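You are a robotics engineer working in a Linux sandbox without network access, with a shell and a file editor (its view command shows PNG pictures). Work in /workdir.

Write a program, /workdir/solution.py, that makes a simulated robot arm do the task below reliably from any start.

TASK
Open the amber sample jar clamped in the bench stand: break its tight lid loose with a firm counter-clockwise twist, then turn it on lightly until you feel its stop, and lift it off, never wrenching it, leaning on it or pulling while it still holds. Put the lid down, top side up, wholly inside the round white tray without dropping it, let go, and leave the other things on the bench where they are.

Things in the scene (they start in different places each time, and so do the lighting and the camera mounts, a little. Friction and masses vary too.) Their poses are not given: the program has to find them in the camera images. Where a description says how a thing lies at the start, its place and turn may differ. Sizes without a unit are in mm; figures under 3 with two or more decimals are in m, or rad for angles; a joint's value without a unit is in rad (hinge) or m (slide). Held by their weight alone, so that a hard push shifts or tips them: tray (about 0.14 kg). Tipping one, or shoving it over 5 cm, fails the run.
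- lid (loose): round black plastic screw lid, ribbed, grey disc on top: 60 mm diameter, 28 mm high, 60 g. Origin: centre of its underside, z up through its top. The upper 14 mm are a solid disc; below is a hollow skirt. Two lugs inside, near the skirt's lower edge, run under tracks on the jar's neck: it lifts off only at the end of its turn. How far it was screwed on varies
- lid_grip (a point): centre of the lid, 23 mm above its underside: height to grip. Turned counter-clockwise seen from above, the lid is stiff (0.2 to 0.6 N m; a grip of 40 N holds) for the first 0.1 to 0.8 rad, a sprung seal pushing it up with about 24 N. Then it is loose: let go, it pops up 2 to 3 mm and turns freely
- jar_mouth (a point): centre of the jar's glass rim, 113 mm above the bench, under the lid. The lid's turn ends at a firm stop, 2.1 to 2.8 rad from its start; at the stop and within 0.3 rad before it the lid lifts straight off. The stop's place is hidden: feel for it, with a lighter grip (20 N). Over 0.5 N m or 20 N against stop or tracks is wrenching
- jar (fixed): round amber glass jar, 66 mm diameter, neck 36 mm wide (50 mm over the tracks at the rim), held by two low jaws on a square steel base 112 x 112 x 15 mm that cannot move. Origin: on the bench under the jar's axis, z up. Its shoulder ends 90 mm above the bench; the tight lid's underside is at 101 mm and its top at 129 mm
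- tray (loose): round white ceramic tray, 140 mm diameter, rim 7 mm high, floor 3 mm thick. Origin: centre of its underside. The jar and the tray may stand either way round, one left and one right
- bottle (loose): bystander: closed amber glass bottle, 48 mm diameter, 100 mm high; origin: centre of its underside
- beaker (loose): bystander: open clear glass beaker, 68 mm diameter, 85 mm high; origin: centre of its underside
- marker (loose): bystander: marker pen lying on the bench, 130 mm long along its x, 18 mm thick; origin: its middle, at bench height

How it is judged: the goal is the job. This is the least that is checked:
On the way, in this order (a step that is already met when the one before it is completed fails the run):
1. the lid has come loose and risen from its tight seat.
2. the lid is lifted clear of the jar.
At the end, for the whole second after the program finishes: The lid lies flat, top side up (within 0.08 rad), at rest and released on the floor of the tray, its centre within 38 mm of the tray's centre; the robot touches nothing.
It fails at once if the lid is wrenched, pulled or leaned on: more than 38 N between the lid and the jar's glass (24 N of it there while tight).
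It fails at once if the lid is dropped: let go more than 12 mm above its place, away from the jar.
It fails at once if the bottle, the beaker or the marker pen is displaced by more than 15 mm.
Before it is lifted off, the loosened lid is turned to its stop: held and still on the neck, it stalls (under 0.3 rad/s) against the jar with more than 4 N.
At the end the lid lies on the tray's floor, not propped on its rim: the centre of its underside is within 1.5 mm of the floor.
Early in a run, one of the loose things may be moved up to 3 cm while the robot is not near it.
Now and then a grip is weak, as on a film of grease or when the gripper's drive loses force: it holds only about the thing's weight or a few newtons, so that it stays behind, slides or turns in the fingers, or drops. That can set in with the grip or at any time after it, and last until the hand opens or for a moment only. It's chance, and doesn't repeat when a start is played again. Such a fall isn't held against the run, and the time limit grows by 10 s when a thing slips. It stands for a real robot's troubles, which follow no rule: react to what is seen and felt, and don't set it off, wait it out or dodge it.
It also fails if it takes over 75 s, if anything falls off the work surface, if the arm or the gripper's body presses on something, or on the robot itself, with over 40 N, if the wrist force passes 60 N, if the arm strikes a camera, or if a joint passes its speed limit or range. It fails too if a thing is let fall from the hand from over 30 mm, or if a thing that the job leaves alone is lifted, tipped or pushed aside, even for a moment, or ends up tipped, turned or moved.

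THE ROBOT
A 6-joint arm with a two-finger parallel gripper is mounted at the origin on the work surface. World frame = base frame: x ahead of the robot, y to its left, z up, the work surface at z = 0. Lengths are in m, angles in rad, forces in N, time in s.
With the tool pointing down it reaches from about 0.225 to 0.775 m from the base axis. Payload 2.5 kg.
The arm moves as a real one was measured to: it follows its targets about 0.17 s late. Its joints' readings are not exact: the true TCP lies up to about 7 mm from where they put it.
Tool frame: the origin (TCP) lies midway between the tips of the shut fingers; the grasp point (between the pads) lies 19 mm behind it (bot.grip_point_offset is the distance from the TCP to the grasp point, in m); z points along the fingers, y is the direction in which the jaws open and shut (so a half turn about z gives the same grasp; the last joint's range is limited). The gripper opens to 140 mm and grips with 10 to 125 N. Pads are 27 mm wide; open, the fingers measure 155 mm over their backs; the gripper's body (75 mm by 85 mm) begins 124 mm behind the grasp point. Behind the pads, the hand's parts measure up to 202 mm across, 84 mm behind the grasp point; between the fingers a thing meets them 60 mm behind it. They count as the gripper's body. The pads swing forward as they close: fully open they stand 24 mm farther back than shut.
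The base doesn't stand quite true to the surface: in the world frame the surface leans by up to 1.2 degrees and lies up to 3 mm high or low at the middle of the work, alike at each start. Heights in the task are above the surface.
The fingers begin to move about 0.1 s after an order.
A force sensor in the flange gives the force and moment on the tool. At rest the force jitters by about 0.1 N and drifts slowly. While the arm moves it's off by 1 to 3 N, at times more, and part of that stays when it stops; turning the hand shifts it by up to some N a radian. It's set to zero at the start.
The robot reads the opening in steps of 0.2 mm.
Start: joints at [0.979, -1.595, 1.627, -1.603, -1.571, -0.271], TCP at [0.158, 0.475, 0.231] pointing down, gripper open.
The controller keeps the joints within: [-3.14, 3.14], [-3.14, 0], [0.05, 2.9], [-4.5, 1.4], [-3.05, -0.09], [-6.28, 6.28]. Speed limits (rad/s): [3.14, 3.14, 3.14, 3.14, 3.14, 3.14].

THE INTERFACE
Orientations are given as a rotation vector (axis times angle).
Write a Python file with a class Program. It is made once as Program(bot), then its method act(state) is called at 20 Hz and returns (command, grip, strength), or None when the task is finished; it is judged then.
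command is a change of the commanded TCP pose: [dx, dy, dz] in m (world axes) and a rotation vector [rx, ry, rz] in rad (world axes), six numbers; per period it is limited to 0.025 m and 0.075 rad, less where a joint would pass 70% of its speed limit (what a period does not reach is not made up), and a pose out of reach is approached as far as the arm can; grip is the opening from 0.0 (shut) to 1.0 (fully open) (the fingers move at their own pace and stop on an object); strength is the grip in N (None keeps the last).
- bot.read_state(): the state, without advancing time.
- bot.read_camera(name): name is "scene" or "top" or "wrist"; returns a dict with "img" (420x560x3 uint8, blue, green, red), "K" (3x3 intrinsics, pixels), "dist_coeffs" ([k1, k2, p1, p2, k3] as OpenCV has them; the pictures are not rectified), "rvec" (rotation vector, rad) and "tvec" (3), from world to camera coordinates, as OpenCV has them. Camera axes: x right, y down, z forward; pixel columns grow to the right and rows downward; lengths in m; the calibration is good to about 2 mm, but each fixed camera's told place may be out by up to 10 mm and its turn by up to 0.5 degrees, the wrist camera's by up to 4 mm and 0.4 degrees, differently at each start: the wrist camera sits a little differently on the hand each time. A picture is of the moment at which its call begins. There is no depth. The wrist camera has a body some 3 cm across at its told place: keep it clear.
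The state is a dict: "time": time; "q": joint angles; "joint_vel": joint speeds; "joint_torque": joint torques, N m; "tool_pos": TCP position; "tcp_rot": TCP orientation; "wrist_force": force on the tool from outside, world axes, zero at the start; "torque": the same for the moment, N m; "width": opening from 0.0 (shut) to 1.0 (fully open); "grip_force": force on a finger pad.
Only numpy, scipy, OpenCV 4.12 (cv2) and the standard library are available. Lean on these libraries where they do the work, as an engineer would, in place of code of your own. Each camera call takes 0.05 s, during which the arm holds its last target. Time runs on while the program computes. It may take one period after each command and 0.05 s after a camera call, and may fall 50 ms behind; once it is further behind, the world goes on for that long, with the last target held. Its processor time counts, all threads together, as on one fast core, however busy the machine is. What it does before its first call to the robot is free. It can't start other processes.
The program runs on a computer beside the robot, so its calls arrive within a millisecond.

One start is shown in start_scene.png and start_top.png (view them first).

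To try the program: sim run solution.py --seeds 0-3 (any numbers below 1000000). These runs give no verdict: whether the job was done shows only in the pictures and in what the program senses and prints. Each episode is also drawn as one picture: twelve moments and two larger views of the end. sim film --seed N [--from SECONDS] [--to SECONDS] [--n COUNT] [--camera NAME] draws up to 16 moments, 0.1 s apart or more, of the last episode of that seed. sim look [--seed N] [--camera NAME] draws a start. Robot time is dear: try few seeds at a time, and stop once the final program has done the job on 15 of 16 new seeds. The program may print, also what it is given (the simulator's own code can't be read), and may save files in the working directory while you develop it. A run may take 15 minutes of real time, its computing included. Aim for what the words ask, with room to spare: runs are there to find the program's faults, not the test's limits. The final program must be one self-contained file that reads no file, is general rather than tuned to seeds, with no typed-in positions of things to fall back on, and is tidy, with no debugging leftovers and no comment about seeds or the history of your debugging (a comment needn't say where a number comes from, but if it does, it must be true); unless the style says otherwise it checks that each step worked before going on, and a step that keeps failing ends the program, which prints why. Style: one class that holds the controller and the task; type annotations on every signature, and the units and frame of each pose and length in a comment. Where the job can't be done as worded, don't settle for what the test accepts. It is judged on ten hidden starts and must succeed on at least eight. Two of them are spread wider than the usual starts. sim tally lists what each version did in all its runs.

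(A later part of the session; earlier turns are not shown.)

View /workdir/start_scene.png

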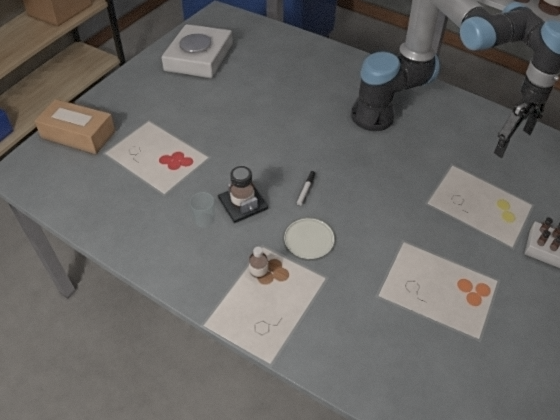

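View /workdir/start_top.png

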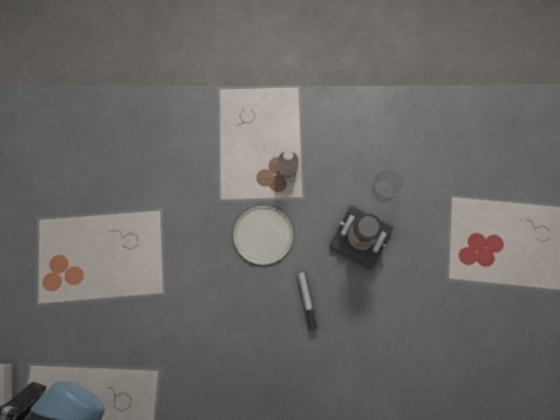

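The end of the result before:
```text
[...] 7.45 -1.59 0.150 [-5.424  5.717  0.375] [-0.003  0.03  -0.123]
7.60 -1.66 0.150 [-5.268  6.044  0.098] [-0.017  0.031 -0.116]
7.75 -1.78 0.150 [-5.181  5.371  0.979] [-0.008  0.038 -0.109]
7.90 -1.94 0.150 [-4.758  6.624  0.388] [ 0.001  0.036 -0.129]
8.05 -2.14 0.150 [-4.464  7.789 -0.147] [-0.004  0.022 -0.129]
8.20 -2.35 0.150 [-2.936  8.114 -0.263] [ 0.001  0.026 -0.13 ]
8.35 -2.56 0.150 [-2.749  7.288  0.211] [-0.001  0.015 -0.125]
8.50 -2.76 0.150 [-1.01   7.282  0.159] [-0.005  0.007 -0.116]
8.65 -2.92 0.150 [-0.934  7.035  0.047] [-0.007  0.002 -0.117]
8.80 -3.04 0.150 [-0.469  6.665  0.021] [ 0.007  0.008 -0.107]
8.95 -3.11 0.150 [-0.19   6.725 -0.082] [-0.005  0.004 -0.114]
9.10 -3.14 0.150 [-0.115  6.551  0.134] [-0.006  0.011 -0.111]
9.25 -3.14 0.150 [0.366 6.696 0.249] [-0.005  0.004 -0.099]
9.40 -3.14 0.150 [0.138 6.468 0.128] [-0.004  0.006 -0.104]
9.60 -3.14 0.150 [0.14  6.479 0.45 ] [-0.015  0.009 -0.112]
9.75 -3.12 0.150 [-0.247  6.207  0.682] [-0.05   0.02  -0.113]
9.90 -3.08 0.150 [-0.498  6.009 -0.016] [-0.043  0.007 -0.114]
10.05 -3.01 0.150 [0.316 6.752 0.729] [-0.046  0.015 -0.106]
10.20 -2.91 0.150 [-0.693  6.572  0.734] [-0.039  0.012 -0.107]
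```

```bash
cd /workdir; cat > dev/probe3.py <<'E'
import numpy as np, pickle, cv2
from scipy.spatial.transform import Rotation as R
from scipy.ndimage import map_coordinates,gaussian_filter1d
from scipy.optimize import least_squares
np.set_printoptions(precision=4,suppress=True)
E
sed -n '/^def plan/,/^if __name/p' dev/t1.py | head -n -1 >> dev/probe3.py
sed -n '/^def fit/,/^for f/p' dev/t2.py | head -n -1 >> dev/probe3.py
cat >> dev/probe3.py <<'E'
class Program:
    def __init__(s,bot):
        s.bot=bot; s.g=s.run(); s.grip=1.; s.log=[]; s.pics=[]; s.f=20; s.tab=None; s.tag='';s.off=np.zeros(6)
    def act(s,st):
        s.st=st
        T=R.from_rotvec(st['tcp_rot']).as_matrix();y=np.arctan2(T[1,0],T[0,0])
        if not s.log: s.yaw=y; s.p=st['tool_pos'].copy()
        s.y=s.yaw+(y-s.yaw+np.pi)%(2*np.pi)-np.pi
        s.raw=np.r_[st['wrist_force'],st['torque']]
        s.w=s.raw-s.off-(np.polyval(s.tab,s.y) if s.tab is not None else 0)
        s.log.append((s.tag,st,s.y,s.yaw,s.p.copy(),s.w,s.raw))
        c=next(s.g,None)
        if c is None:
            pickle.dump((s.pics,s.log),open('/workdir/dev/c_%d.pkl'%(s.p[0]*1000),'wb'));return None
        c=np.array(c,float);s.p=s.p+c[:3];s.yaw+=c[3]
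        return np.r_[c[:3],0,0,c[3]],s.grip,s.f
    def hold(s,n):
        for k in range(n): yield np.zeros(4)
    def move(s,p,yaw):
        d=np.array(p)-s.p; a=yaw-s.yaw
        n=int(max(np.linalg.norm(d)/.012,abs(a)/.045,12))
        u=np.diff((1-np.cos(np.linspace(0,np.pi,n+1)))/2)
        for k in u: yield np.r_[d*k,a*k]
        yield from s.hold(9)
        s.pics.append((s.st,s.bot.read_camera('wrist')))
    def run(s):
        c=s.bot.read_camera('top');res=.002
        a,xs,ys=plan(c,c['img'],(.52,0),(.32,.55),.129,res);g=cv2.cvtColor(a,6)
        p=peaks(ring(g,.022,res,1)-ring(g,.030,res,1))[0][1];J=np.array([xs[p[0]],ys[p[1]]])
        yield from s.move([*J,.2],0)
        J=fit(s.pics[-1][1],J,.129)[1][:2]/1000
        yield from s.move([*J,.15],0)
        A=fit(s.pics[-1][1],J,.129)[1]/1000;n=len(s.log)
        yield from s.move([*J,.15],-np.pi)
        B=fit(s.pics[-1][1],J,.129)[1]/1000
        s.tab=np.polyfit([l[2] for l in s.log[n:]],[l[6] for l in s.log[n:]],4)
        M=(A+B)/2;top=.129+.245*(1-.0222/M[2]);print(A,B,top)
        s.grip=72/140
        yield from s.move([*M[:2],top-.005-.0188],-np.pi)
        yield from s.hold(6);s.off=np.mean([l[5] for l in s.log[-6:]],0)
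        s.tag='close';s.f=10;s.grip=0
        g=np.array([1,1,1])*6e-6
        for k in range(25): yield np.r_[g*s.w[:3],0]
        s.f=45
        for k in range(20): yield np.r_[g*s.w[:3],0]
        s.pics.append((s.st,s.bot.read_camera('wrist')))
        for ax in range(3):
            s.tag='step%d'%ax
            for sg in (1,-1):
                yield np.eye(4)[ax]*sg*.0002
                yield from s.hold(9)
        s.tag='twist';y0=s.yaw
        while s.yaw-y0<1.0: yield np.r_[g*s.w[:3],.015]
        s.tag='soft';s.f=20
        for k in range(20): yield np.r_[g*s.w[:3],0]
        s.tag='turn'
        while s.yaw-y0<1.95: yield np.r_[g*s.w[:3],.025]
        s.tag='feel'
        while s.yaw-y0<3.1 and s.w[5]>-.2: yield np.r_[g*s.w[:3],.006]
        s.tag='stop'
        for k in range(16): yield np.r_[g*s.w[:3],0]
        s.tag='back'
        for k in range(16): yield np.r_[g*s.w[:3],-.008]
        s.tag='lift'
        for k in range(50):
            if s.w[2]<-8: return
            yield np.r_[g[:2]*s.w[:2],.0005,0]
        yield from s.move(s.p+[0,0,.03],s.yaw)
E
sim run dev/probe3.py --seeds 1-1; cat > dev/show3.py <<'E'
import pickle,glob,numpy as np,os
np.set_printoptions(precision=2,suppress=True,linewidth=170,floatmode='fixed',sign=' ')
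pics,log=pickle.load(open(max(glob.glob('dev/c_*'),key=os.path.getmtime),'rb'))
L=[l for l in log if l[0]];p0=L[0][4];y0=L[0][3]
for t,st,y,yc,p,w,raw in L[::2]:
    print('%s %.2f %.3f %.3f'%(t,st['time'],yc-y0,y-y0),(p-p0)*1e3,(st['tool_pos']-p0)*1e3,w,'%.1f %.1f'%(st['width']*140,st['grip_force']))
E
python3 dev/show3.py
```

```text
seed 1: ran (33.05 s)
  peaks (forces smoothed over 0.04 s; joint_speed as a share of its limit): {'wrist_N': 17.78, 'joint_speed': 0.45}
  printed:
    [ 0.5114 -0.2917  0.0224] [ 0.5155 -0.2961  0.0223] 0.13105322479734383
seed 1 drawn, picture: /workdir/pics/film_5_1.png
1 run
close 10.45 0.000 0.000 [ 0.00  0.00  0.00] [-0.01 -0.00 -0.00] [ 0.12  0.30 -0.00 -0.00 -0.01  0.00] 72.0 0.0
close 10.55 0.000 0.000 [-0.00  0.00  0.00] [ 0.00  0.01  0.00] [ 0.33  0.08 -0.08  0.00 -0.00  0.00] 62.1 0.0
close 10.65 0.000 0.000 [ 0.00  0.02  0.01] [ 0.04  0.28  0.03] [-0.26  2.41  1.69  0.79  0.13  0.01] 59.2 12.9
close 10.75 0.000 0.000 [-0.00  0.04  0.03] [ 0.05  0.30  0.03] [-0.01  2.42  1.42  0.75  0.11  0.01] 59.2 12.8
close 10.85 0.000 0.000 [-0.00  0.07  0.04] [ 0.05  0.31  0.04] [-0.18  2.16  1.00  0.73  0.06 -0.00] 59.2 12.8
close 10.95 0.000 0.000 [-0.00  0.09  0.06] [ 0.05  0.33  0.03] [ 0.14  2.10  0.92  0.67  0.02  0.00] 59.2 12.8
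close 11.05 0.000 0.000 [-0.00  0.12  0.07] [ 0.07  0.35  0.05] [ 0.22  2.05  0.59  0.65 -0.02 -0.00] 59.2 12.8
close 11.15 0.000 0.000 [ 0.00  0.14  0.07] [ 0.07  0.36  0.06] [ 0.31  1.82  0.21  0.61 -0.05 -0.01] 59.2 12.8
close 11.25 0.000 0.000 [ 0.01  0.16  0.08] [ 0.07  0.38  0.05] [ 0.44  1.75  0.47  0.58 -0.09  0.00] 59.2 12.8
close 11.35 0.000 0.000 [ 0.01  0.18  0.08] [ 0.08  0.39  0.06] [ 0.67  1.50 -0.01  0.55 -0.08  0.00] 59.2 12.8
close 11.45 0.000 0.000 [ 0.02  0.20  0.08] [ 0.07  0.41  0.05] [ 0.60  1.47  0.21  0.51 -0.09  0.00] 59.2 12.8
close 11.55 0.000 0.000 [ 0.03  0.22  0.09] [ 0.08  0.40  0.06] [ 0.70  1.51  0.23  0.48 -0.08  0.00] 59.2 12.8
close 11.65 0.000 0.000 [ 0.03  0.24  0.09] [ 0.08  0.41  0.05] [ 0.57  1.29  0.01  0.45 -0.07 -0.00] 59.2 12.8
close 11.75 0.000 0.000 [ 0.03  0.25  0.10] [ 0.11  0.36  0.24] [-0.16  2.05  2.54  0.55  0.16  0.00] 57.5 46.6
close 11.85 0.000 0.000 [ 0.03  0.27  0.13] [ 0.11  0.37  0.26] [-0.13  1.42  2.30  0.50  0.12  0.01] 57.5 46.6
close 11.95 0.000 0.000 [ 0.03  0.29  0.16] [ 0.11  0.39  0.25] [-0.35  1.23  1.90  0.43  0.09  0.01] 57.5 46.6
close 12.05 0.000 0.000 [ 0.03  0.30  0.18] [ 0.11  0.38  0.27] [-0.13  1.06  1.58  0.37  0.03  0.02] 57.5 46.6
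close 12.15 0.000 0.000 [ 0.03  0.32  0.20] [ 0.11  0.40  0.28] [ 0.04  1.10  1.06  0.32 -0.01  0.01] 57.5 46.5
close 12.25 0.000 0.000 [ 0.03  0.33  0.21] [ 0.11  0.39  0.28] [ 0.52  1.00  1.04  0.27 -0.03  0.02] 57.5 46.5
close 12.35 0.000 0.000 [ 0.03  0.34  0.22] [ 0.11  0.39  0.30] [ 0.44  0.55  0.99  0.25 -0.04  0.01] 57.5 46.5
close 12.45 0.000 0.000 [ 0.04  0.35  0.23] [ 0.11  0.40  0.29] [ 0.47  0.50  0.95  0.21 -0.05  0.01] 57.5 46.5
close 12.55 0.000 0.000 [ 0.04  0.36  0.24] [ 0.10  0.41  0.29] [ 0.37  0.60  0.63  0.17 -0.06  0.01] 57.5 46.5
close 12.65 0.000 0.000 [ 0.05  0.36  0.25] [ 0.11  0.40  0.29] [ 0.40  0.70  0.77  0.16 -0.07  0.01] 57.5 46.5
step0 12.80 0.000 0.000 [ 0.25  0.36  0.25] [ 0.12  0.41  0.29] [ 0.12  0.63  0.89  0.16  0.08  0.01] 57.5 46.5
step0 12.90 0.000 0.000 [ 0.25  0.36  0.25] [ 0.15  0.40  0.30] [-0.66  0.88  1.20  0.20  0.31  0.03] 57.5 46.5
step0 13.00 0.000 0.000 [ 0.25  0.36  0.25] [ 0.15  0.40  0.30] [-0.97  0.54  1.23  0.22  0.41  0.02] 57.5 46.5
step0 13.10 0.000 0.000 [ 0.25  0.36  0.25] [ 0.15  0.39  0.30] [-0.98  0.50  1.27  0.23  0.43  0.02] 57.5 46.5
step0 13.20 0.000 0.000 [ 0.25  0.36  0.25] [ 0.15  0.40  0.30] [-1.26  0.44  1.34  0.23  0.44  0.03] 57.5 46.5
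step0 13.30 0.000 0.000 [ 0.05  0.36  0.25] [ 0.13  0.38  0.29] [-0.91  0.81  1.25  0.18  0.29  0.02] 57.5 46.5
step0 13.40 0.000 -0.000 [ 0.05  0.36  0.25] [ 0.09  0.34  0.31] [-0.17  0.17  0.77  0.05  0.11  0.03] 57.5 46.5
step0 13.50 0.000 0.000 [ 0.05  0.36  0.25] [ 0.07  0.34  0.30] [-0.05 -0.01  0.57  0.01  0.04  0.00] 57.5 46.5
step0 13.60 0.000 0.000 [ 0.05  0.36  0.25] [ 0.08  0.34  0.31] [ 0.23  0.16  0.64  0.00  0.02  0.02] 57.5 46.5
step0 13.70 0.000 0.000 [ 0.05  0.36  0.25] [ 0.08  0.35  0.30] [ 0.07  0.11  0.33 -0.00  0.01  0.03] 57.5 46.5
step1 13.80 0.000 0.000 [ 0.05  0.56  0.25] [ 0.09  0.38  0.31] [ 0.33 -0.07  0.40 -0.09 -0.03  0.02] 57.5 46.5
step1 13.90 0.000 0.000 [ 0.05  0.56  0.25] [ 0.12  0.45  0.32] [ 0.59 -0.29  0.03 -0.19 -0.13  0.02] 57.5 46.4
step1 14.00 0.000 0.000 [ 0.05  0.56  0.25] [ 0.11  0.46  0.31] [ 0.87 -0.54  0.01 -0.24 -0.14  0.02] 57.5 46.4
step1 14.10 0.000 -0.000 [ 0.05  0.56  0.25] [ 0.11  0.44  0.32] [ 0.32 -0.41  0.00 -0.25 -0.16  0.01] 57.5 46.4
step1 14.20 0.000 -0.000 [ 0.05  0.56  0.25] [ 0.11  0.44  0.32] [ 0.79 -0.50 -0.18 -0.26 -0.15  0.02] 57.5 46.4
step1 14.30 0.000 0.000 [ 0.05  0.36  0.25] [ 0.10  0.42  0.31] [ 0.68 -0.35  0.15 -0.15 -0.11  0.02] 57.5 46.4
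step1 14.40 0.000 -0.000 [ 0.05  0.36  0.25] [ 0.06  0.34  0.31] [ 0.30  0.02  0.35 -0.05 -0.03  0.02] 57.5 46.4
step1 14.50 0.000 0.000 [ 0.05  0.36  0.25] [ 0.08  0.35  0.30] [ 0.09  0.30  0.22 -0.01  0.00  0.02] 57.5 46.4
step1 14.60 0.000 0.000 [ 0.05  0.36  0.25] [ 0.08  0.34  0.31] [ 0.15  0.07  0.40 -0.00  0.01  0.03] 57.5 46.4
step1 14.70 0.000 0.000 [ 0.05  0.36  0.25] [ 0.07  0.35  0.29] [ 0.51  0.22  0.45  0.00  0.00  0.02] 57.5 46.4
step2 14.80 0.000 0.000 [ 0.05  0.36  0.45] [ 0.06  0.35  0.31] [ 0.23  0.12 -0.58 -0.08 -0.08  0.02] 57.5 46.4
step2 14.90 0.000 0.000 [ 0.05  0.36  0.45] [ 0.07  0.35  0.35] [ 0.72 -0.08 -1.43 -0.16 -0.21  0.01] 57.5 46.4
step2 15.00 0.000 0.000 [ 0.05  0.36  0.45] [ 0.06  0.35  0.36] [ 0.92 -0.45 -1.68 -0.19 -0.24  0.02] 57.5 46.4
step2 15.10 0.000 0.000 [ 0.05  0.36  0.45] [ 0.06  0.36  0.35] [ 0.97 -0.77 -1.57 -0.20 -0.25  0.03] 57.5 46.4
step2 15.20 0.000 0.000 [ 0.05  0.36  0.45] [ 0.06  0.35  0.36] [ 1.05 -0.53 -1.71 -0.19 -0.25  0.02] 57.5 46.4
step2 15.30 0.000 0.000 [ 0.05  0.36  0.25] [ 0.06  0.35  0.34] [ 0.24 -0.16 -0.96 -0.11 -0.15  0.02] 57.5 46.4
step2 15.40 0.000 0.000 [ 0.05  0.36  0.25] [ 0.07  0.35  0.31] [ 0.49  0.16  0.08 -0.01 -0.03  0.02] 57.5 46.4
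step2 15.50 0.000 0.000 [ 0.05  0.36  0.25] [ 0.07  0.36  0.30] [ 0.21 -0.05  0.18 -0.01 -0.01  0.03] 57.5 46.4
step2 15.60 0.000 0.000 [ 0.05  0.36  0.25] [ 0.07  0.35  0.30] [ 0.17 -0.04  0.37  0.00  0.00  0.02] 57.5 46.4
step2 15.70 0.000 0.000 [ 0.05  0.36  0.25] [ 0.08  0.35  0.31] [ 0.20 -0.20  0.28  0.01 -0.00  0.02] 57.5 46.4
twist 15.80 0.030 0.003 [ 0.05  0.37  0.25] [ 0.06  0.35  0.30] [ 0.17  0.35  0.35  0.10  0.05 -0.10] 57.5 46.5
twist 15.90 0.060 0.020 [ 0.05  0.37  0.26] [ 0.05  0.39  0.29] [ 0.22  0.41  0.32  0.09  0.02 -0.36] 57.5 46.5
twist 16.00 0.090 0.045 [ 0.05  0.38  0.27] [ 0.08  0.36  0.32] [ 0.30 -0.17  0.59  0.09 -0.01 -0.36] 57.5 46.5
twist 16.10 0.120 0.073 [ 0.05  0.38  0.27] [ 0.07  0.37  0.31] [ 0.37  0.10  0.62  0.09 -0.01 -0.37] 57.5 46.5
twist 16.20 0.150 0.103 [ 0.06  0.38  0.28] [ 0.07  0.36  0.32] [-0.23  0.50  0.36  0.09 -0.02 -0.33] 57.5 46.5
twist 16.30 0.180 0.133 [ 0.06  0.39  0.28] [ 0.07  0.38  0.30] [ 0.33  0.84  0.13  0.10 -0.03 -0.32] 57.5 46.5
twist 16.40 0.210 0.163 [ 0.06  0.39  0.28] [ 0.07  0.39  0.30] [ 0.43  0.32  0.02  0.12 -0.01 -0.33] 57.5 46.5
twist 16.50 0.240 0.193 [ 0.07  0.40  0.28] [ 0.06  0.40  0.30] [ 0.19  0.49  0.07  0.15  0.02 -0.40] 57.5 46.5
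twist 16.60 0.270 0.223 [ 0.07  0.41  0.28] [ 0.06  0.41  0.30] [ 0.40  0.51 -0.16  0.07 -0.03 -0.37] 57.5 46.4
twist 16.70 0.300 0.253 [ 0.08  0.41  0.29] [ 0.07  0.42  0.30] [-0.07  0.61  0.12  0.15  0.00 -0.38] 57.5 46.4
twist 16.80 0.330 0.283 [ 0.08  0.42  0.29] [ 0.07  0.42  0.29] [ 0.25  0.54 -0.23  0.15 -0.01 -0.40] 57.5 46.4
twist 16.90 0.360 0.313 [ 0.08  0.43  0.28] [ 0.09  0.43  0.28] [ 1.00  0.43 -0.46  0.09 -0.10 -0.43] 57.5 46.4
twist 17.00 0.390 0.343 [ 0.09  0.43  0.28] [ 0.09  0.44  0.26] [ 0.64  0.63  0.14  0.12 -0.10 -0.42] 57.5 46.4
twist 17.10 0.420 0.373 [ 0.10  0.44  0.28] [ 0.11  0.47  0.28] [ 0.64  0.98 -0.25  0.16 -0.10 -0.44] 57.5 46.4
twist 17.20 0.450 0.403 [ 0.11  0.45  0.28] [ 0.14  0.46  0.31] [ 0.77  0.96  0.07  0.19 -0.10 -0.34] 57.5 46.5
twist 17.30 0.480 0.433 [ 0.12  0.46  0.28] [ 0.25  0.43  0.43] [ 0.73  1.01  2.06  0.23 -0.13 -0.19] 57.5 46.6
twist 17.40 0.510 0.463 [ 0.13  0.47  0.31] [ 0.39  0.36  0.68] [ 0.96  1.20  5.24  0.37 -0.14 -0.14] 57.5 46.9
twist 17.50 0.540 0.493 [ 0.13  0.50  0.40] [ 0.45  0.33  1.01] [-0.80  2.51  9.16  0.78  0.58 -0.05] 57.5 47.2
twist 17.60 0.570 0.523 [ 0.12  0.53  0.52] [ 0.49  0.25  1.31] [-1.97  2.70 13.80  0.90  0.92 -0.06] 57.5 47.5
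twist 17.70 0.600 0.553 [ 0.10  0.56  0.69] [ 0.57  0.26  1.68] [-2.12  4.37 16.50  1.35  1.01 -0.05] 57.5 47.8
twist 17.80 0.630 0.583 [ 0.07  0.61  0.89] [ 0.71  0.27  2.03] [-1.44  3.35 15.30  1.09  0.59 -0.08] 57.5 47.7
twist 17.90 0.660 0.613 [ 0.07  0.65  1.07] [ 0.76  0.25  2.09] [ 0.87  1.96 12.20  0.61  0.02 -0.08] 57.5 47.5
twist 18.00 0.690 0.643 [ 0.08  0.67  1.21] [ 0.73  0.24  2.12] [ 1.28  1.14 10.67  0.34 -0.22 -0.08] 57.5 47.3
twist 18.10 0.720 0.673 [ 0.10  0.68  1.33] [ 0.70  0.27  2.16] [ 2.04  0.71  9.13  0.23 -0.28 -0.06] 57.5 47.2
twist 18.20 0.750 0.703 [ 0.12  0.69  1.43] [ 0.66  0.32  2.19] [ 1.77  0.57  8.38  0.20 -0.29 -0.05] 57.5 47.1
twist 18.30 0.780 0.733 [ 0.14  0.69  1.53] [ 0.62  0.39  2.19] [ 1.68  0.86  7.19  0.21 -0.26 -0.05] 57.5 47.1
twist 18.40 0.810 0.763 [ 0.16  0.70  1.62] [ 0.59  0.44  2.20] [ 1.79  0.70  6.39  0.23 -0.25 -0.06] 57.5 47.0
twist 18.50 0.840 0.793 [ 0.18  0.71  1.69] [ 0.57  0.47  2.24] [ 0.97  0.91  6.24  0.25 -0.22 -0.04] 57.5 47.0
twist 18.60 0.870 0.823 [ 0.19  0.73  1.77] [ 0.56  0.52  2.25] [ 1.04  1.03  5.24  0.25 -0.22 -0.02] 57.5 46.9
twist 18.70 0.900 0.853 [ 0.20  0.74  1.83] [ 0.54  0.59  2.26] [ 1.53  1.05  4.97  0.26 -0.22 -0.04] 57.5 46.9
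twist 18.80 0.930 0.883 [ 0.22  0.75  1.89] [ 0.53  0.60  2.28] [ 1.42  0.89  4.15  0.27 -0.23 -0.03] 57.5 46.8
twist 18.90 0.960 0.913 [ 0.24  0.76  1.94] [ 0.51  0.64  2.30] [ 1.24  0.54  4.34  0.23 -0.19 -0.03] 57.5 46.8
twist 19.00 0.990 0.943 [ 0.26  0.77  1.99] [ 0.49  0.64  2.30] [ 1.06  0.81  3.30  0.20 -0.17 -0.03] 57.5 46.7
soft 19.10 1.005 0.973 [ 0.27  0.78  2.02] [ 0.49  0.66  2.32] [ 1.15  1.12  3.01  0.18 -0.16 -0.03] 57.5 46.7
soft 19.20 1.005 0.993 [ 0.28  0.79  2.06] [ 0.49  0.68  2.33] [ 0.96  0.71  3.10  0.17 -0.17 -0.03] 57.5 46.7
soft 19.30 1.005 1.001 [ 0.30  0.80  2.10] [ 0.50  0.72  2.35] [ 1.07  0.61  2.43  0.16 -0.19 -0.03] 57.5 46.7
soft 19.40 1.005 1.004 [ 0.31  0.81  2.12] [ 0.50  0.71  2.36] [ 1.54  0.58  2.07  0.13 -0.22 -0.03] 57.5 46.6
soft 19.50 1.005 1.005 [ 0.33  0.81  2.15] [ 0.50  0.73  2.35] [ 1.11  0.56  2.08  0.07 -0.22 -0.03] 57.5 46.6
soft 19.60 1.005 1.005 [ 0.34  0.82  2.17] [ 0.52  0.73  2.38] [ 1.39  0.35  1.79  0.05 -0.21 -0.02] 57.5 46.6
soft 19.70 1.005 1.005 [ 0.36  0.82  2.19] [ 0.50  0.73  2.37] [ 1.42  0.11  1.51  0.02 -0.21 -0.01] 57.5 46.6
soft 19.80 1.005 1.005 [ 0.38  0.82  2.21] [ 0.52  0.74  2.38] [ 1.30  0.02  1.43  0.00 -0.19 -0.01] 57.5 46.6
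soft 19.90 1.005 1.005 [ 0.39  0.82  2.22] [ 0.50  0.74  2.37] [ 1.06  0.24  0.79 -0.02 -0.18 -0.02] 57.5 46.6
soft 20.00 1.005 1.005 [ 0.40  0.83  2.24] [ 0.51  0.74  2.39] [ 1.13  0.45  0.90 -0.03 -0.16 -0.02] 57.5 46.5
turn 20.10 1.030 1.005 [ 0.42  0.83  2.25] [ 0.51  0.74  2.38] [ 1.06  0.12  0.56 -0.04 -0.15 -0.01] 57.5 46.5
turn 20.20 1.080 1.021 [ 0.43  0.83  2.26] [ 0.53  0.77  2.40] [ 0.84  0.86  1.58  0.05 -0.13 -0.02] 57.5 46.5
turn 20.30 1.130 1.058 [ 0.44  0.84  2.27] [ 0.54  0.82  2.40] [ 0.77  0.84  0.48  0.17 -0.16 -0.01] 57.5 46.5
turn 20.40 1.180 1.104 [ 0.45  0.85  2.28] [ 0.56  0.87  2.39] [ 0.67  0.72  0.92  0.24 -0.15 -0.02] 57.5 46.5
turn 20.50 1.230 1.153 [ 0.46  0.86  2.29] [ 0.56  0.89  2.39] [ 0.99  1.11  1.07  0.25 -0.14 -0.01] 57.5 46.5
turn 20.60 1.280 1.202 [ 0.47  0.87  2.30] [ 0.57  0.90  2.40] [ 0.37  0.96  1.02  0.24 -0.13 -0.01] 57.5 46.5
turn 20.70 1.330 1.252 [ 0.48  0.89  2.31] [ 0.59  0.92  2.42] [ 1.07  1.15  1.60  0.26 -0.12 -0.02] 57.5 46.5
turn 20.80 1.380 1.302 [ 0.49  0.90  2.33] [ 0.59  0.95  2.42] [ 0.91  0.59  0.88  0.25 -0.12 -0.01] 57.5 46.5
turn 20.90 1.430 1.352 [ 0.50  0.91  2.34] [ 0.60  0.95  2.42] [ 0.72  0.11  0.68  0.25 -0.11 -0.01] 57.5 46.5
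turn 21.00 1.480 1.402 [ 0.51  0.91  2.35] [ 0.60  0.96  2.43] [ 0.80  1.21  1.10  0.26 -0.11 -0.02] 57.5 46.5
turn 21.10 1.530 1.452 [ 0.52  0.92  2.36] [ 0.60  0.96  2.44] [ 0.80  0.80  0.88  0.26 -0.10 -0.01] 57.5 46.5
turn 21.20 1.580 1.502 [ 0.53  0.93  2.37] [ 0.61  0.99  2.44] [ 0.82  1.32  0.54  0.25 -0.10 -0.01] 57.5 46.5
turn 21.30 1.630 1.552 [ 0.54  0.95  2.37] [ 0.61  0.99  2.44] [ 0.72  1.09  1.07  0.25 -0.08 -0.01] 57.5 46.5
turn 21.40 1.680 1.602 [ 0.55  0.96  2.38] [ 0.63  1.06  2.43] [ 0.54  1.41  1.13  0.44 -0.08 -0.02] 57.5 46.5
turn 21.50 1.730 1.652 [ 0.55  0.98  2.40] [ 0.62  1.13  2.44] [ 0.01  1.74  1.31  0.53  0.01 -0.02] 57.5 46.5
turn 21.60 1.780 1.702 [ 0.55  1.00  2.42] [ 0.61  1.13  2.45] [-0.11  1.21  1.01  0.50  0.03 -0.02] 57.5 46.5
turn 21.70 1.830 1.752 [ 0.56  1.02  2.43] [ 0.61  1.14  2.45] [ 0.28  1.04  1.23  0.35  0.03 -0.01] 57.5 46.5
turn 21.80 1.880 1.802 [ 0.56  1.03  2.44] [ 0.61  1.09  2.49] [ 0.63  1.01  1.04  0.23 -0.03 -0.01] 57.5 46.5
turn 21.90 1.930 1.852 [ 0.57  1.04  2.45] [ 0.60  1.08  2.47] [ 0.16  0.59  0.85  0.21 -0.03 -0.02] 57.5 46.5
feel 22.00 1.961 1.902 [ 0.57  1.05  2.46] [ 0.60  1.10  2.47] [ 0.53  0.56  0.42  0.21 -0.03 -0.01] 57.5 46.5
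feel 22.10 1.973 1.940 [ 0.58  1.05  2.46] [ 0.62  1.10  2.50] [ 0.63  0.93  0.64  0.19 -0.03 -0.01] 57.5 46.5
feel 22.20 1.985 1.962 [ 0.59  1.06  2.47] [ 0.62  1.11  2.50] [ 0.43  0.41  0.76  0.19 -0.02 -0.00] 57.5 46.5
feel 22.30 1.997 1.977 [ 0.59  1.07  2.48] [ 0.62  1.12  2.49] [ 0.61  0.69  0.62  0.19 -0.02 -0.02] 57.5 46.5
feel 22.40 2.009 1.990 [ 0.60  1.08  2.49] [ 0.62  1.12  2.49] [ 0.17  0.88  0.40  0.17 -0.03 -0.01] 57.5 46.5
feel 22.50 2.021 2.002 [ 0.61  1.08  2.49] [ 0.62  1.13  2.50] [ 0.19  0.58  0.50  0.17 -0.03 -0.00] 57.5 46.5
feel 22.60 2.033 2.014 [ 0.61  1.09  2.50] [ 0.63  1.14  2.50] [ 0.25  1.02  0.60  0.18 -0.01 -0.01] 57.5 46.5
feel 22.70 2.045 2.026 [ 0.61  1.10  2.50] [ 0.64  1.15  2.50] [ 0.25  0.30  0.25  0.16 -0.03 -0.01] 57.5 46.5
feel 22.80 2.057 2.038 [ 0.62  1.10  2.50] [ 0.63  1.15  2.51] [ 0.30  0.81  0.24  0.16 -0.02 -0.01] 57.5 46.5
feel 22.90 2.069 2.050 [ 0.62  1.11  2.50] [ 0.63  1.16  2.50] [ 0.76  0.70  0.37  0.16 -0.02 -0.01] 57.5 46.5
feel 23.00 2.081 2.062 [ 0.63  1.12  2.51] [ 0.64  1.16  2.50] [ 0.19  0.56  0.38  0.15 -0.02 -0.00] 57.5 46.5
feel 23.10 2.093 2.074 [ 0.63  1.13  2.51] [ 0.64  1.16  2.52] [ 0.17  0.75  0.07  0.16 -0.02 -0.01] 57.5 46.5
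feel 23.20 2.105 2.086 [ 0.63  1.14  2.52] [ 0.64  1.18  2.51] [ 0.62  0.89  0.23  0.18 -0.00 -0.00] 57.5 46.5
feel 23.30 2.117 2.098 [ 0.64  1.15  2.52] [ 0.64  1.21  2.51] [ 0.48  0.92  0.19  0.20  0.01 -0.02] 57.5 46.5
feel 23.40 2.129 2.110 [ 0.64  1.15  2.52] [ 0.64  1.23  2.51] [ 0.42  0.52  0.08  0.24  0.03 -0.01] 57.5 46.5
feel 23.50 2.141 2.122 [ 0.65  1.17  2.52] [ 0.64  1.25  2.51] [-0.06  1.01  0.19  0.29  0.05 -0.01] 57.5 46.5
feel 23.60 2.153 2.134 [ 0.65  1.18  2.53] [ 0.64  1.28  2.50] [ 0.26  1.04  0.35  0.34  0.07 -0.01] 57.5 46.5
feel 23.70 2.165 2.146 [ 0.65  1.19  2.53] [ 0.63  1.32  2.50] [ 0.25  1.40 -0.02  0.38  0.09 -0.02] 57.5 46.5
feel 23.80 2.177 2.158 [ 0.65  1.21  2.53] [ 0.63  1.35  2.50] [ 0.17  1.19  0.34  0.45  0.12 -0.02] 57.5 46.5
feel 23.90 2.189 2.170 [ 0.66  1.22  2.54] [ 0.63  1.38  2.48] [ 0.12  1.24  0.41  0.49  0.16 -0.03] 57.5 46.5
feel 24.00 2.201 2.182 [ 0.66  1.24  2.54] [ 0.63  1.43  2.49] [-0.00  2.28  0.48  0.55  0.17 -0.02] 57.5 46.5
feel 24.10 2.213 2.194 [ 0.65  1.26  2.55] [ 0.61  1.47  2.48] [-0.67  1.30  0.53  0.60  0.22 -0.03] 57.5 46.5
feel 24.20 2.225 2.206 [ 0.65  1.28  2.55] [ 0.60  1.48  2.48] [-0.49  1.89  0.89  0.63  0.29 -0.03] 57.5 46.5
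feel 24.30 2.237 2.218 [ 0.64  1.30  2.56] [ 0.55  1.53  2.47] [-0.36  1.84  0.98  0.67  0.35 -0.04] 57.5 46.5
feel 24.40 2.249 2.230 [ 0.64  1.33  2.58] [ 0.54  1.57  2.47] [-0.55  2.23  0.36  0.73  0.41 -0.05] 57.5 46.5
feel 24.50 2.261 2.242 [ 0.63  1.35  2.58] [ 0.52  1.61  2.48] [-0.64  2.45  0.35  0.75  0.45 -0.05] 57.5 46.5
feel 24.60 2.273 2.254 [ 0.62  1.38  2.59] [ 0.48  1.61  2.49] [-1.31  1.99  0.40  0.67  0.56 -0.02] 57.5 46.5
feel 24.70 2.285 2.266 [ 0.60  1.41  2.59] [ 0.43  1.62  2.47] [-1.31  2.31  0.66  0.66  0.62 -0.04] 57.5 46.5
feel 24.80 2.297 2.278 [ 0.59  1.43  2.60] [ 0.42  1.63  2.48] [-1.40  2.09  0.29  0.62  0.62 -0.03] 57.5 46.5
feel 24.90 2.309 2.290 [ 0.57  1.45  2.60] [ 0.39  1.65  2.47] [-1.35  1.86  0.05  0.59  0.63 -0.03] 57.5 46.5
feel 25.00 2.321 2.302 [ 0.56  1.48  2.60] [ 0.39  1.66  2.48] [-1.05  1.42  0.34  0.57  0.63 -0.03] 57.5 46.5
feel 25.10 2.333 2.314 [ 0.54  1.49  2.61] [ 0.36  1.67  2.49] [-1.04  1.58  0.26  0.53  0.61 -0.02] 57.5 46.5
feel 25.20 2.345 2.326 [ 0.53  1.51  2.61] [ 0.34  1.68  2.49] [-1.16  1.53  0.40  0.51  0.61 -0.02] 57.5 46.5
feel 25.30 2.357 2.338 [ 0.52  1.53  2.62] [ 0.34  1.70  2.49] [-1.14  1.55  0.28  0.46  0.57 -0.00] 57.5 46.5
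feel 25.40 2.369 2.350 [ 0.50  1.55  2.62] [ 0.33  1.69  2.50] [-1.17  1.27  0.23  0.42  0.55 -0.01] 57.5 46.5
feel 25.50 2.381 2.362 [ 0.49  1.56  2.62] [ 0.32  1.71  2.49] [-1.14  0.92 -0.36  0.39  0.51 -0.01] 57.5 46.5
feel 25.60 2.393 2.374 [ 0.48  1.57  2.61] [ 0.33  1.70  2.51] [-0.88  1.21  0.04  0.34  0.47 -0.00] 57.5 46.4
feel 25.70 2.405 2.386 [ 0.47  1.58  2.61] [ 0.32  1.70  2.50] [-0.40  0.83 -0.30  0.29  0.44  0.00] 57.5 46.4
feel 25.80 2.417 2.398 [ 0.46  1.60  2.61] [ 0.33  1.70  2.52] [-0.66  0.93 -0.20  0.26  0.40  0.01] 57.5 46.4
feel 25.90 2.429 2.410 [ 0.46  1.61  2.61] [ 0.31  1.65  2.53] [-0.71  0.52 -0.32  0.07  0.38 -0.00] 57.5 46.4
feel 26.00 2.441 2.422 [ 0.45  1.61  2.60] [ 0.29  1.55  2.53] [-0.59 -0.54 -0.53 -0.20  0.39 -0.02] 57.5 46.4
feel 26.10 2.453 2.434 [ 0.45  1.60  2.60] [ 0.26  1.44  2.55] [-0.61 -1.60 -1.09 -0.49  0.40 -0.04] 57.5 46.4
feel 26.20 2.465 2.446 [ 0.44  1.58  2.58] [ 0.22  1.29  2.56] [-0.82 -1.95 -1.36 -0.81  0.43 -0.05] 57.5 46.4
feel 26.30 2.477 2.458 [ 0.43  1.55  2.56] [ 0.18  1.15  2.55] [-0.82 -3.34 -1.43 -1.12  0.48 -0.08] 57.5 46.3
feel 26.40 2.489 2.470 [ 0.42  1.51  2.54] [ 0.13  0.98  2.54] [-0.86 -4.04 -1.83 -1.44  0.54 -0.09] 57.5 46.3
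feel 26.50 2.501 2.482 [ 0.41  1.46  2.52] [ 0.09  0.82  2.55] [-1.23 -4.48 -2.07 -1.61  0.57 -0.19] 57.5 46.3
stop 26.60 2.507 2.493 [ 0.39  1.40  2.50] [ 0.08  0.77  2.54] [-1.15 -4.34 -1.53 -1.57  0.58 -0.43] 57.5 46.3
stop 26.70 2.507 2.501 [ 0.38  1.35  2.49] [ 0.07  0.73  2.53] [-1.17 -4.09 -1.08 -1.44  0.57 -0.61] 57.5 46.4
stop 26.80 2.507 2.504 [ 0.36  1.30  2.47] [ 0.08  0.70  2.52] [-1.33 -4.12 -0.60 -1.33  0.55 -0.67] 57.5 46.4
stop 26.90 2.507 2.505 [ 0.35  1.25  2.47] [ 0.07  0.69  2.52] [-0.92 -3.27 -0.35 -1.23  0.55 -0.69] 57.5 46.4
stop 27.00 2.507 2.506 [ 0.34  1.21  2.46] [ 0.06  0.68  2.51] [-0.68 -3.53 -0.40 -1.13  0.54 -0.71] 57.5 46.4
stop 27.10 2.507 2.506 [ 0.33  1.17  2.46] [ 0.07  0.68  2.51] [-1.02 -3.15 -0.56 -1.06  0.55 -0.71] 57.5 46.4
stop 27.20 2.507 2.506 [ 0.31  1.13  2.45] [ 0.07  0.66  2.52] [-0.96 -2.87 -0.18 -0.98  0.53 -0.71] 57.5 46.4
stop 27.30 2.507 2.506 [ 0.30  1.10  2.45] [ 0.06  0.65  2.51] [-0.93 -2.57 -0.27 -0.92  0.53 -0.71] 57.5 46.4
back 27.40 2.499 2.506 [ 0.29  1.07  2.45] [ 0.07  0.63  2.50] [-0.68 -2.39 -0.14 -0.86  0.49 -0.69] 57.5 46.4
back 27.50 2.483 2.501 [ 0.28  1.04  2.45] [ 0.06  0.63  2.51] [-1.26 -2.52 -0.13 -0.83  0.49 -0.46] 57.5 46.4
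back 27.60 2.467 2.489 [ 0.27  1.01  2.45] [ 0.07  0.62  2.51] [-0.82 -2.31 -0.00 -0.79  0.49 -0.18] 57.5 46.4
back 27.70 2.451 2.475 [ 0.26  0.98  2.45] [ 0.08  0.65  2.50] [-0.64 -1.95  0.19 -0.66  0.45 -0.04] 57.5 46.5
back 27.80 2.435 2.460 [ 0.25  0.96  2.45] [ 0.14  0.73  2.50] [-0.54 -1.04  0.09 -0.40  0.30  0.01] 57.5 46.5
back 27.90 2.419 2.444 [ 0.24  0.96  2.45] [ 0.16  0.80  2.50] [-0.28 -0.62  0.04 -0.23  0.29  0.02] 57.5 46.5
back 28.00 2.403 2.428 [ 0.24  0.95  2.45] [ 0.14  0.82  2.48] [-0.52 -0.72  0.63 -0.22  0.34  0.02] 57.5 46.5
back 28.10 2.387 2.412 [ 0.23  0.94  2.46] [ 0.12  0.82  2.48] [-0.21 -0.49  0.65 -0.23  0.38  0.04] 57.5 46.5
lift 28.20 2.379 2.396 [ 0.23  0.94  2.96] [ 0.09  0.80  2.50] [-0.67 -0.37  0.29 -0.24  0.46  0.04] 57.5 46.5
lift 28.30 2.379 2.385 [ 0.22  0.93  3.96] [ 0.02  0.95  2.67] [-0.36  0.20 -1.14  0.03  0.38  0.01] 57.5 46.4
lift 28.40 2.379 2.381 [ 0.22  0.93  4.96] [ 0.05  0.99  3.37] [ 0.02  0.03 -1.24  0.05  0.24  0.01] 57.5 46.4
lift 28.50 2.379 2.380 [ 0.22  0.94  5.96] [ 0.11  0.96  4.34] [ 0.27  0.09 -0.77  0.02  0.12  0.00] 57.5 46.4
lift 28.60 2.379 2.379 [ 0.22  0.93  6.96] [ 0.16  0.97  5.34] [ 0.51 -0.23 -0.80  0.01  0.03  0.00] 57.5 46.4
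lift 28.70 2.379 2.379 [ 0.22  0.93  7.96] [ 0.18  0.95  6.35] [ 0.46 -0.13 -1.43  0.01  0.00 -0.00] 57.5 46.4
lift 28.80 2.379 2.379 [ 0.23  0.93  8.96] [ 0.19  0.97  7.34] [ 0.29  0.11 -0.87  0.01 -0.00 -0.00] 57.5 46.4
lift 28.90 2.379 2.379 [ 0.23  0.93  9.96] [ 0.19  0.94  8.34] [ 0.55  0.46 -1.14  0.00  0.01  0.01] 57.5 46.4
lift 29.00 2.379 2.379 [  0.24   0.94  10.96] [ 0.19  0.96  9.34] [ 0.66  0.35 -0.81  0.00  0.00  0.00] 57.5 46.4
lift 29.10 2.379 2.379 [  0.25   0.94  11.96] [  0.21   0.97  10.33] [ 0.47  0.40 -1.40  0.01 -0.00  0.00] 57.5 46.4
lift 29.20 2.379 2.379 [  0.25   0.95  12.96] [  0.22   0.97  11.34] [ 0.54  0.18 -0.87  0.01 -0.00  0.01] 57.5 46.4
lift 29.30 2.379 2.379 [  0.26   0.95  13.96] [  0.21   0.97  12.34] [ 0.18  0.20 -1.19  0.01  0.02 -0.01] 57.5 46.4
lift 29.40 2.379 2.379 [  0.26   0.95  14.96] [  0.23   0.97  13.34] [ 0.18  0.32 -1.25  0.01  0.01 -0.00] 57.5 46.4
lift 29.50 2.379 2.379 [  0.27   0.95  15.96] [  0.22   0.98  14.34] [ 0.33  0.29 -0.99  0.01  0.00  0.00] 57.5 46.4
lift 29.60 2.379 2.379 [  0.27   0.96  16.96] [  0.23   0.97  15.34] [ 0.61  0.12 -0.72  0.01 -0.01  0.01] 57.5 46.4
lift 29.70 2.379 2.379 [  0.28   0.96  17.96] [  0.24   0.98  16.34] [ 0.45  0.19 -1.28  0.00  0.00 -0.00] 57.5 46.4
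lift 29.80 2.379 2.379 [  0.28   0.96  18.96] [  0.24   0.99  17.34] [ 0.25 -0.10 -1.15  0.02  0.01  0.00] 57.5 46.4
lift 29.90 2.379 2.379 [  0.29   0.96  19.96] [  0.26   1.00  18.34] [ 0.45  0.13 -1.23  0.02 -0.00  0.00] 57.5 46.4
lift 30.00 2.379 2.379 [  0.29   0.96  20.96] [  0.25   0.99  19.33] [ 0.57  0.23 -1.33  0.00 -0.00 -0.00] 57.5 46.4
lift 30.10 2.379 2.379 [  0.30   0.96  21.96] [  0.26   0.99  20.35] [-0.04  0.16 -0.88  0.01 -0.00  0.00] 57.5 46.4
lift 30.20 2.379 2.379 [  0.30   0.96  22.96] [  0.26   0.99  21.33] [ 0.19  0.20 -1.38  0.01 -0.00 -0.01] 57.5 46.4
lift 30.30 2.379 2.379 [  0.30   0.97  23.96] [  0.27   0.99  22.34] [ 0.48  0.33 -0.95  0.02  0.00  0.00] 57.5 46.4
lift 30.40 2.379 2.379 [  0.31   0.97  24.96] [  0.26   0.98  23.33] [ 0.66  0.67 -1.26  0.02 -0.00  0.00] 57.5 46.4
lift 30.50 2.379 2.379 [  0.31   0.98  25.96] [  0.27   1.00  24.34] [ 0.57  0.50 -0.91  0.01 -0.01  0.01] 57.5 46.4
lift 30.60 2.379 2.379 [  0.32   0.98  26.96] [  0.28   0.99  25.34] [ 0.71  0.51 -1.13  0.01 -0.00  0.00] 57.5 46.4
lift 30.70 2.379 2.379 [  0.32   0.99  27.97] [  0.29   1.01  26.33] [ 0.46  0.54 -1.23  0.01  0.01 -0.00] 57.5 46.4
lift 30.80 2.379 2.379 [  0.32   0.99  31.86] [  0.27   1.03  27.50] [ 0.47  0.02 -0.97  0.00  0.00  0.00] 57.5 46.4
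lift 30.90 2.379 2.379 [  0.32   0.99  38.58] [  0.22   1.06  30.23] [ 0.26 -0.17 -1.39  0.02 -0.00 -0.01] 57.5 46.4
lift 31.00 2.379 2.379 [  0.32   0.99  46.34] [  0.25   1.03  35.44] [ 0.49 -0.22 -1.22  0.01  0.00 -0.01] 57.5 46.4
lift 31.10 2.379 2.379 [  0.32   0.99  53.07] [  0.29   1.00  42.25] [ 0.93  0.13 -1.28  0.01  0.00 -0.01] 57.5 46.4
lift 31.20 2.379 2.379 [  0.32   0.99  56.95] [  0.35   0.95  49.07] [ 0.50  0.69 -0.47  0.01  0.01  0.00] 57.5 46.4
lift 31.30 2.379 2.379 [  0.32   0.99  57.46] [  0.39   0.93  54.05] [ 0.47 -0.19 -0.47 -0.01  0.01 -0.01] 57.5 46.4
lift 31.40 2.379 2.379 [  0.32   0.99  57.46] [  0.37   0.94  56.36] [ 0.25 -0.01 -0.70  0.00 -0.00  0.01] 57.5 46.4
lift 31.50 2.379 2.379 [  0.32   0.99  57.46] [  0.33   0.99  57.10] [ 0.03 -0.17 -0.60  0.01  0.00 -0.01] 57.5 46.4
lift 31.60 2.379 2.379 [  0.32   0.99  57.46] [  0.32   0.97  57.32] [ 0.06 -0.13 -0.97  0.01 -0.00  0.01] 57.5 46.4
lift 31.70 2.379 2.379 [  0.32   0.99  57.46] [  0.30   1.00  57.38] [ 0.01 -0.13 -0.67  0.01  0.01 -0.00] 57.5 46.4
```

```bash
cd /workdir; cat > dev/t3.py <<'E'
import sys;sys.path.insert(0,'dev')
from probe3 import *
import glob
for f in sorted(glob.glob('dev/hover*')):
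    J,Tr,pics,log=pickle.load(open(f,'rb'))
    for st,c in pics[:4]:
        v,x,_=fit(c,J,.129);x/=1000;res=.00025
        a,xs,ys=plan(c,cv2.cvtColor(c['img'],6).astype(np.float32),x[:2],(.045,.045),.129,res)
        Rm=cv2.Rodrigues(np.array(c['rvec']))[0];cp=-Rm.T@np.ravel(c['tvec']);d=x[:2]-cp[:2]
        th=np.arctan2(d[1],d[0])+np.linspace(-.9,.9,60);rr=np.arange(.027,.035,.0001)
        P=map_coordinates(a,[(x[1]+np.outer(np.sin(th),rr)-ys[0])/res,(x[0]+np.outer(np.cos(th),rr)-xs[0])/res],order=1)
        ro=rr[gaussian_filter1d(P,5,axis=1,order=1).argmax(1)]
        print(x[2],np.percentile(ro,[10,50,90]),x[2]/np.median(ro)*30)
pics,log=pickle.load(open(glob.glob('dev/c_*')[0],'rb'))
cv2.imwrite('m.png',np.hstack([cv2.resize(c['img'][150:350,220:430],None,fx=3.5,fy=3.5,interpolation=cv2.INTER_CUBIC) for s,c in pics[-2:]]))
E
python3 dev/t3.py
```

View /workdir/m.png

View /workdir/pics/film_5_1.png

```text
0.022635846871013218 [0.0297 0.0304 0.032 ] 22.3013269665155
0.0227836211751054 [0.0298 0.0301 0.0306] 22.707928081500413
0.02278271950301045 [0.0298 0.03   0.0304] 22.782719503010462
0.022761563849140392 [0.0293 0.0295 0.03  ] 23.147353066922445
0.022307573358482623 [0.0291 0.0295 0.0303] 22.68566782218573
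0.022430836860899552 [0.0292 0.0294 0.0296] 22.88860904173425
0.022387503007972293 [0.0297 0.0302 0.0312] 22.239241398647987
0.02236730102068049 [0.029  0.0292 0.0295] 22.98010378837038
```

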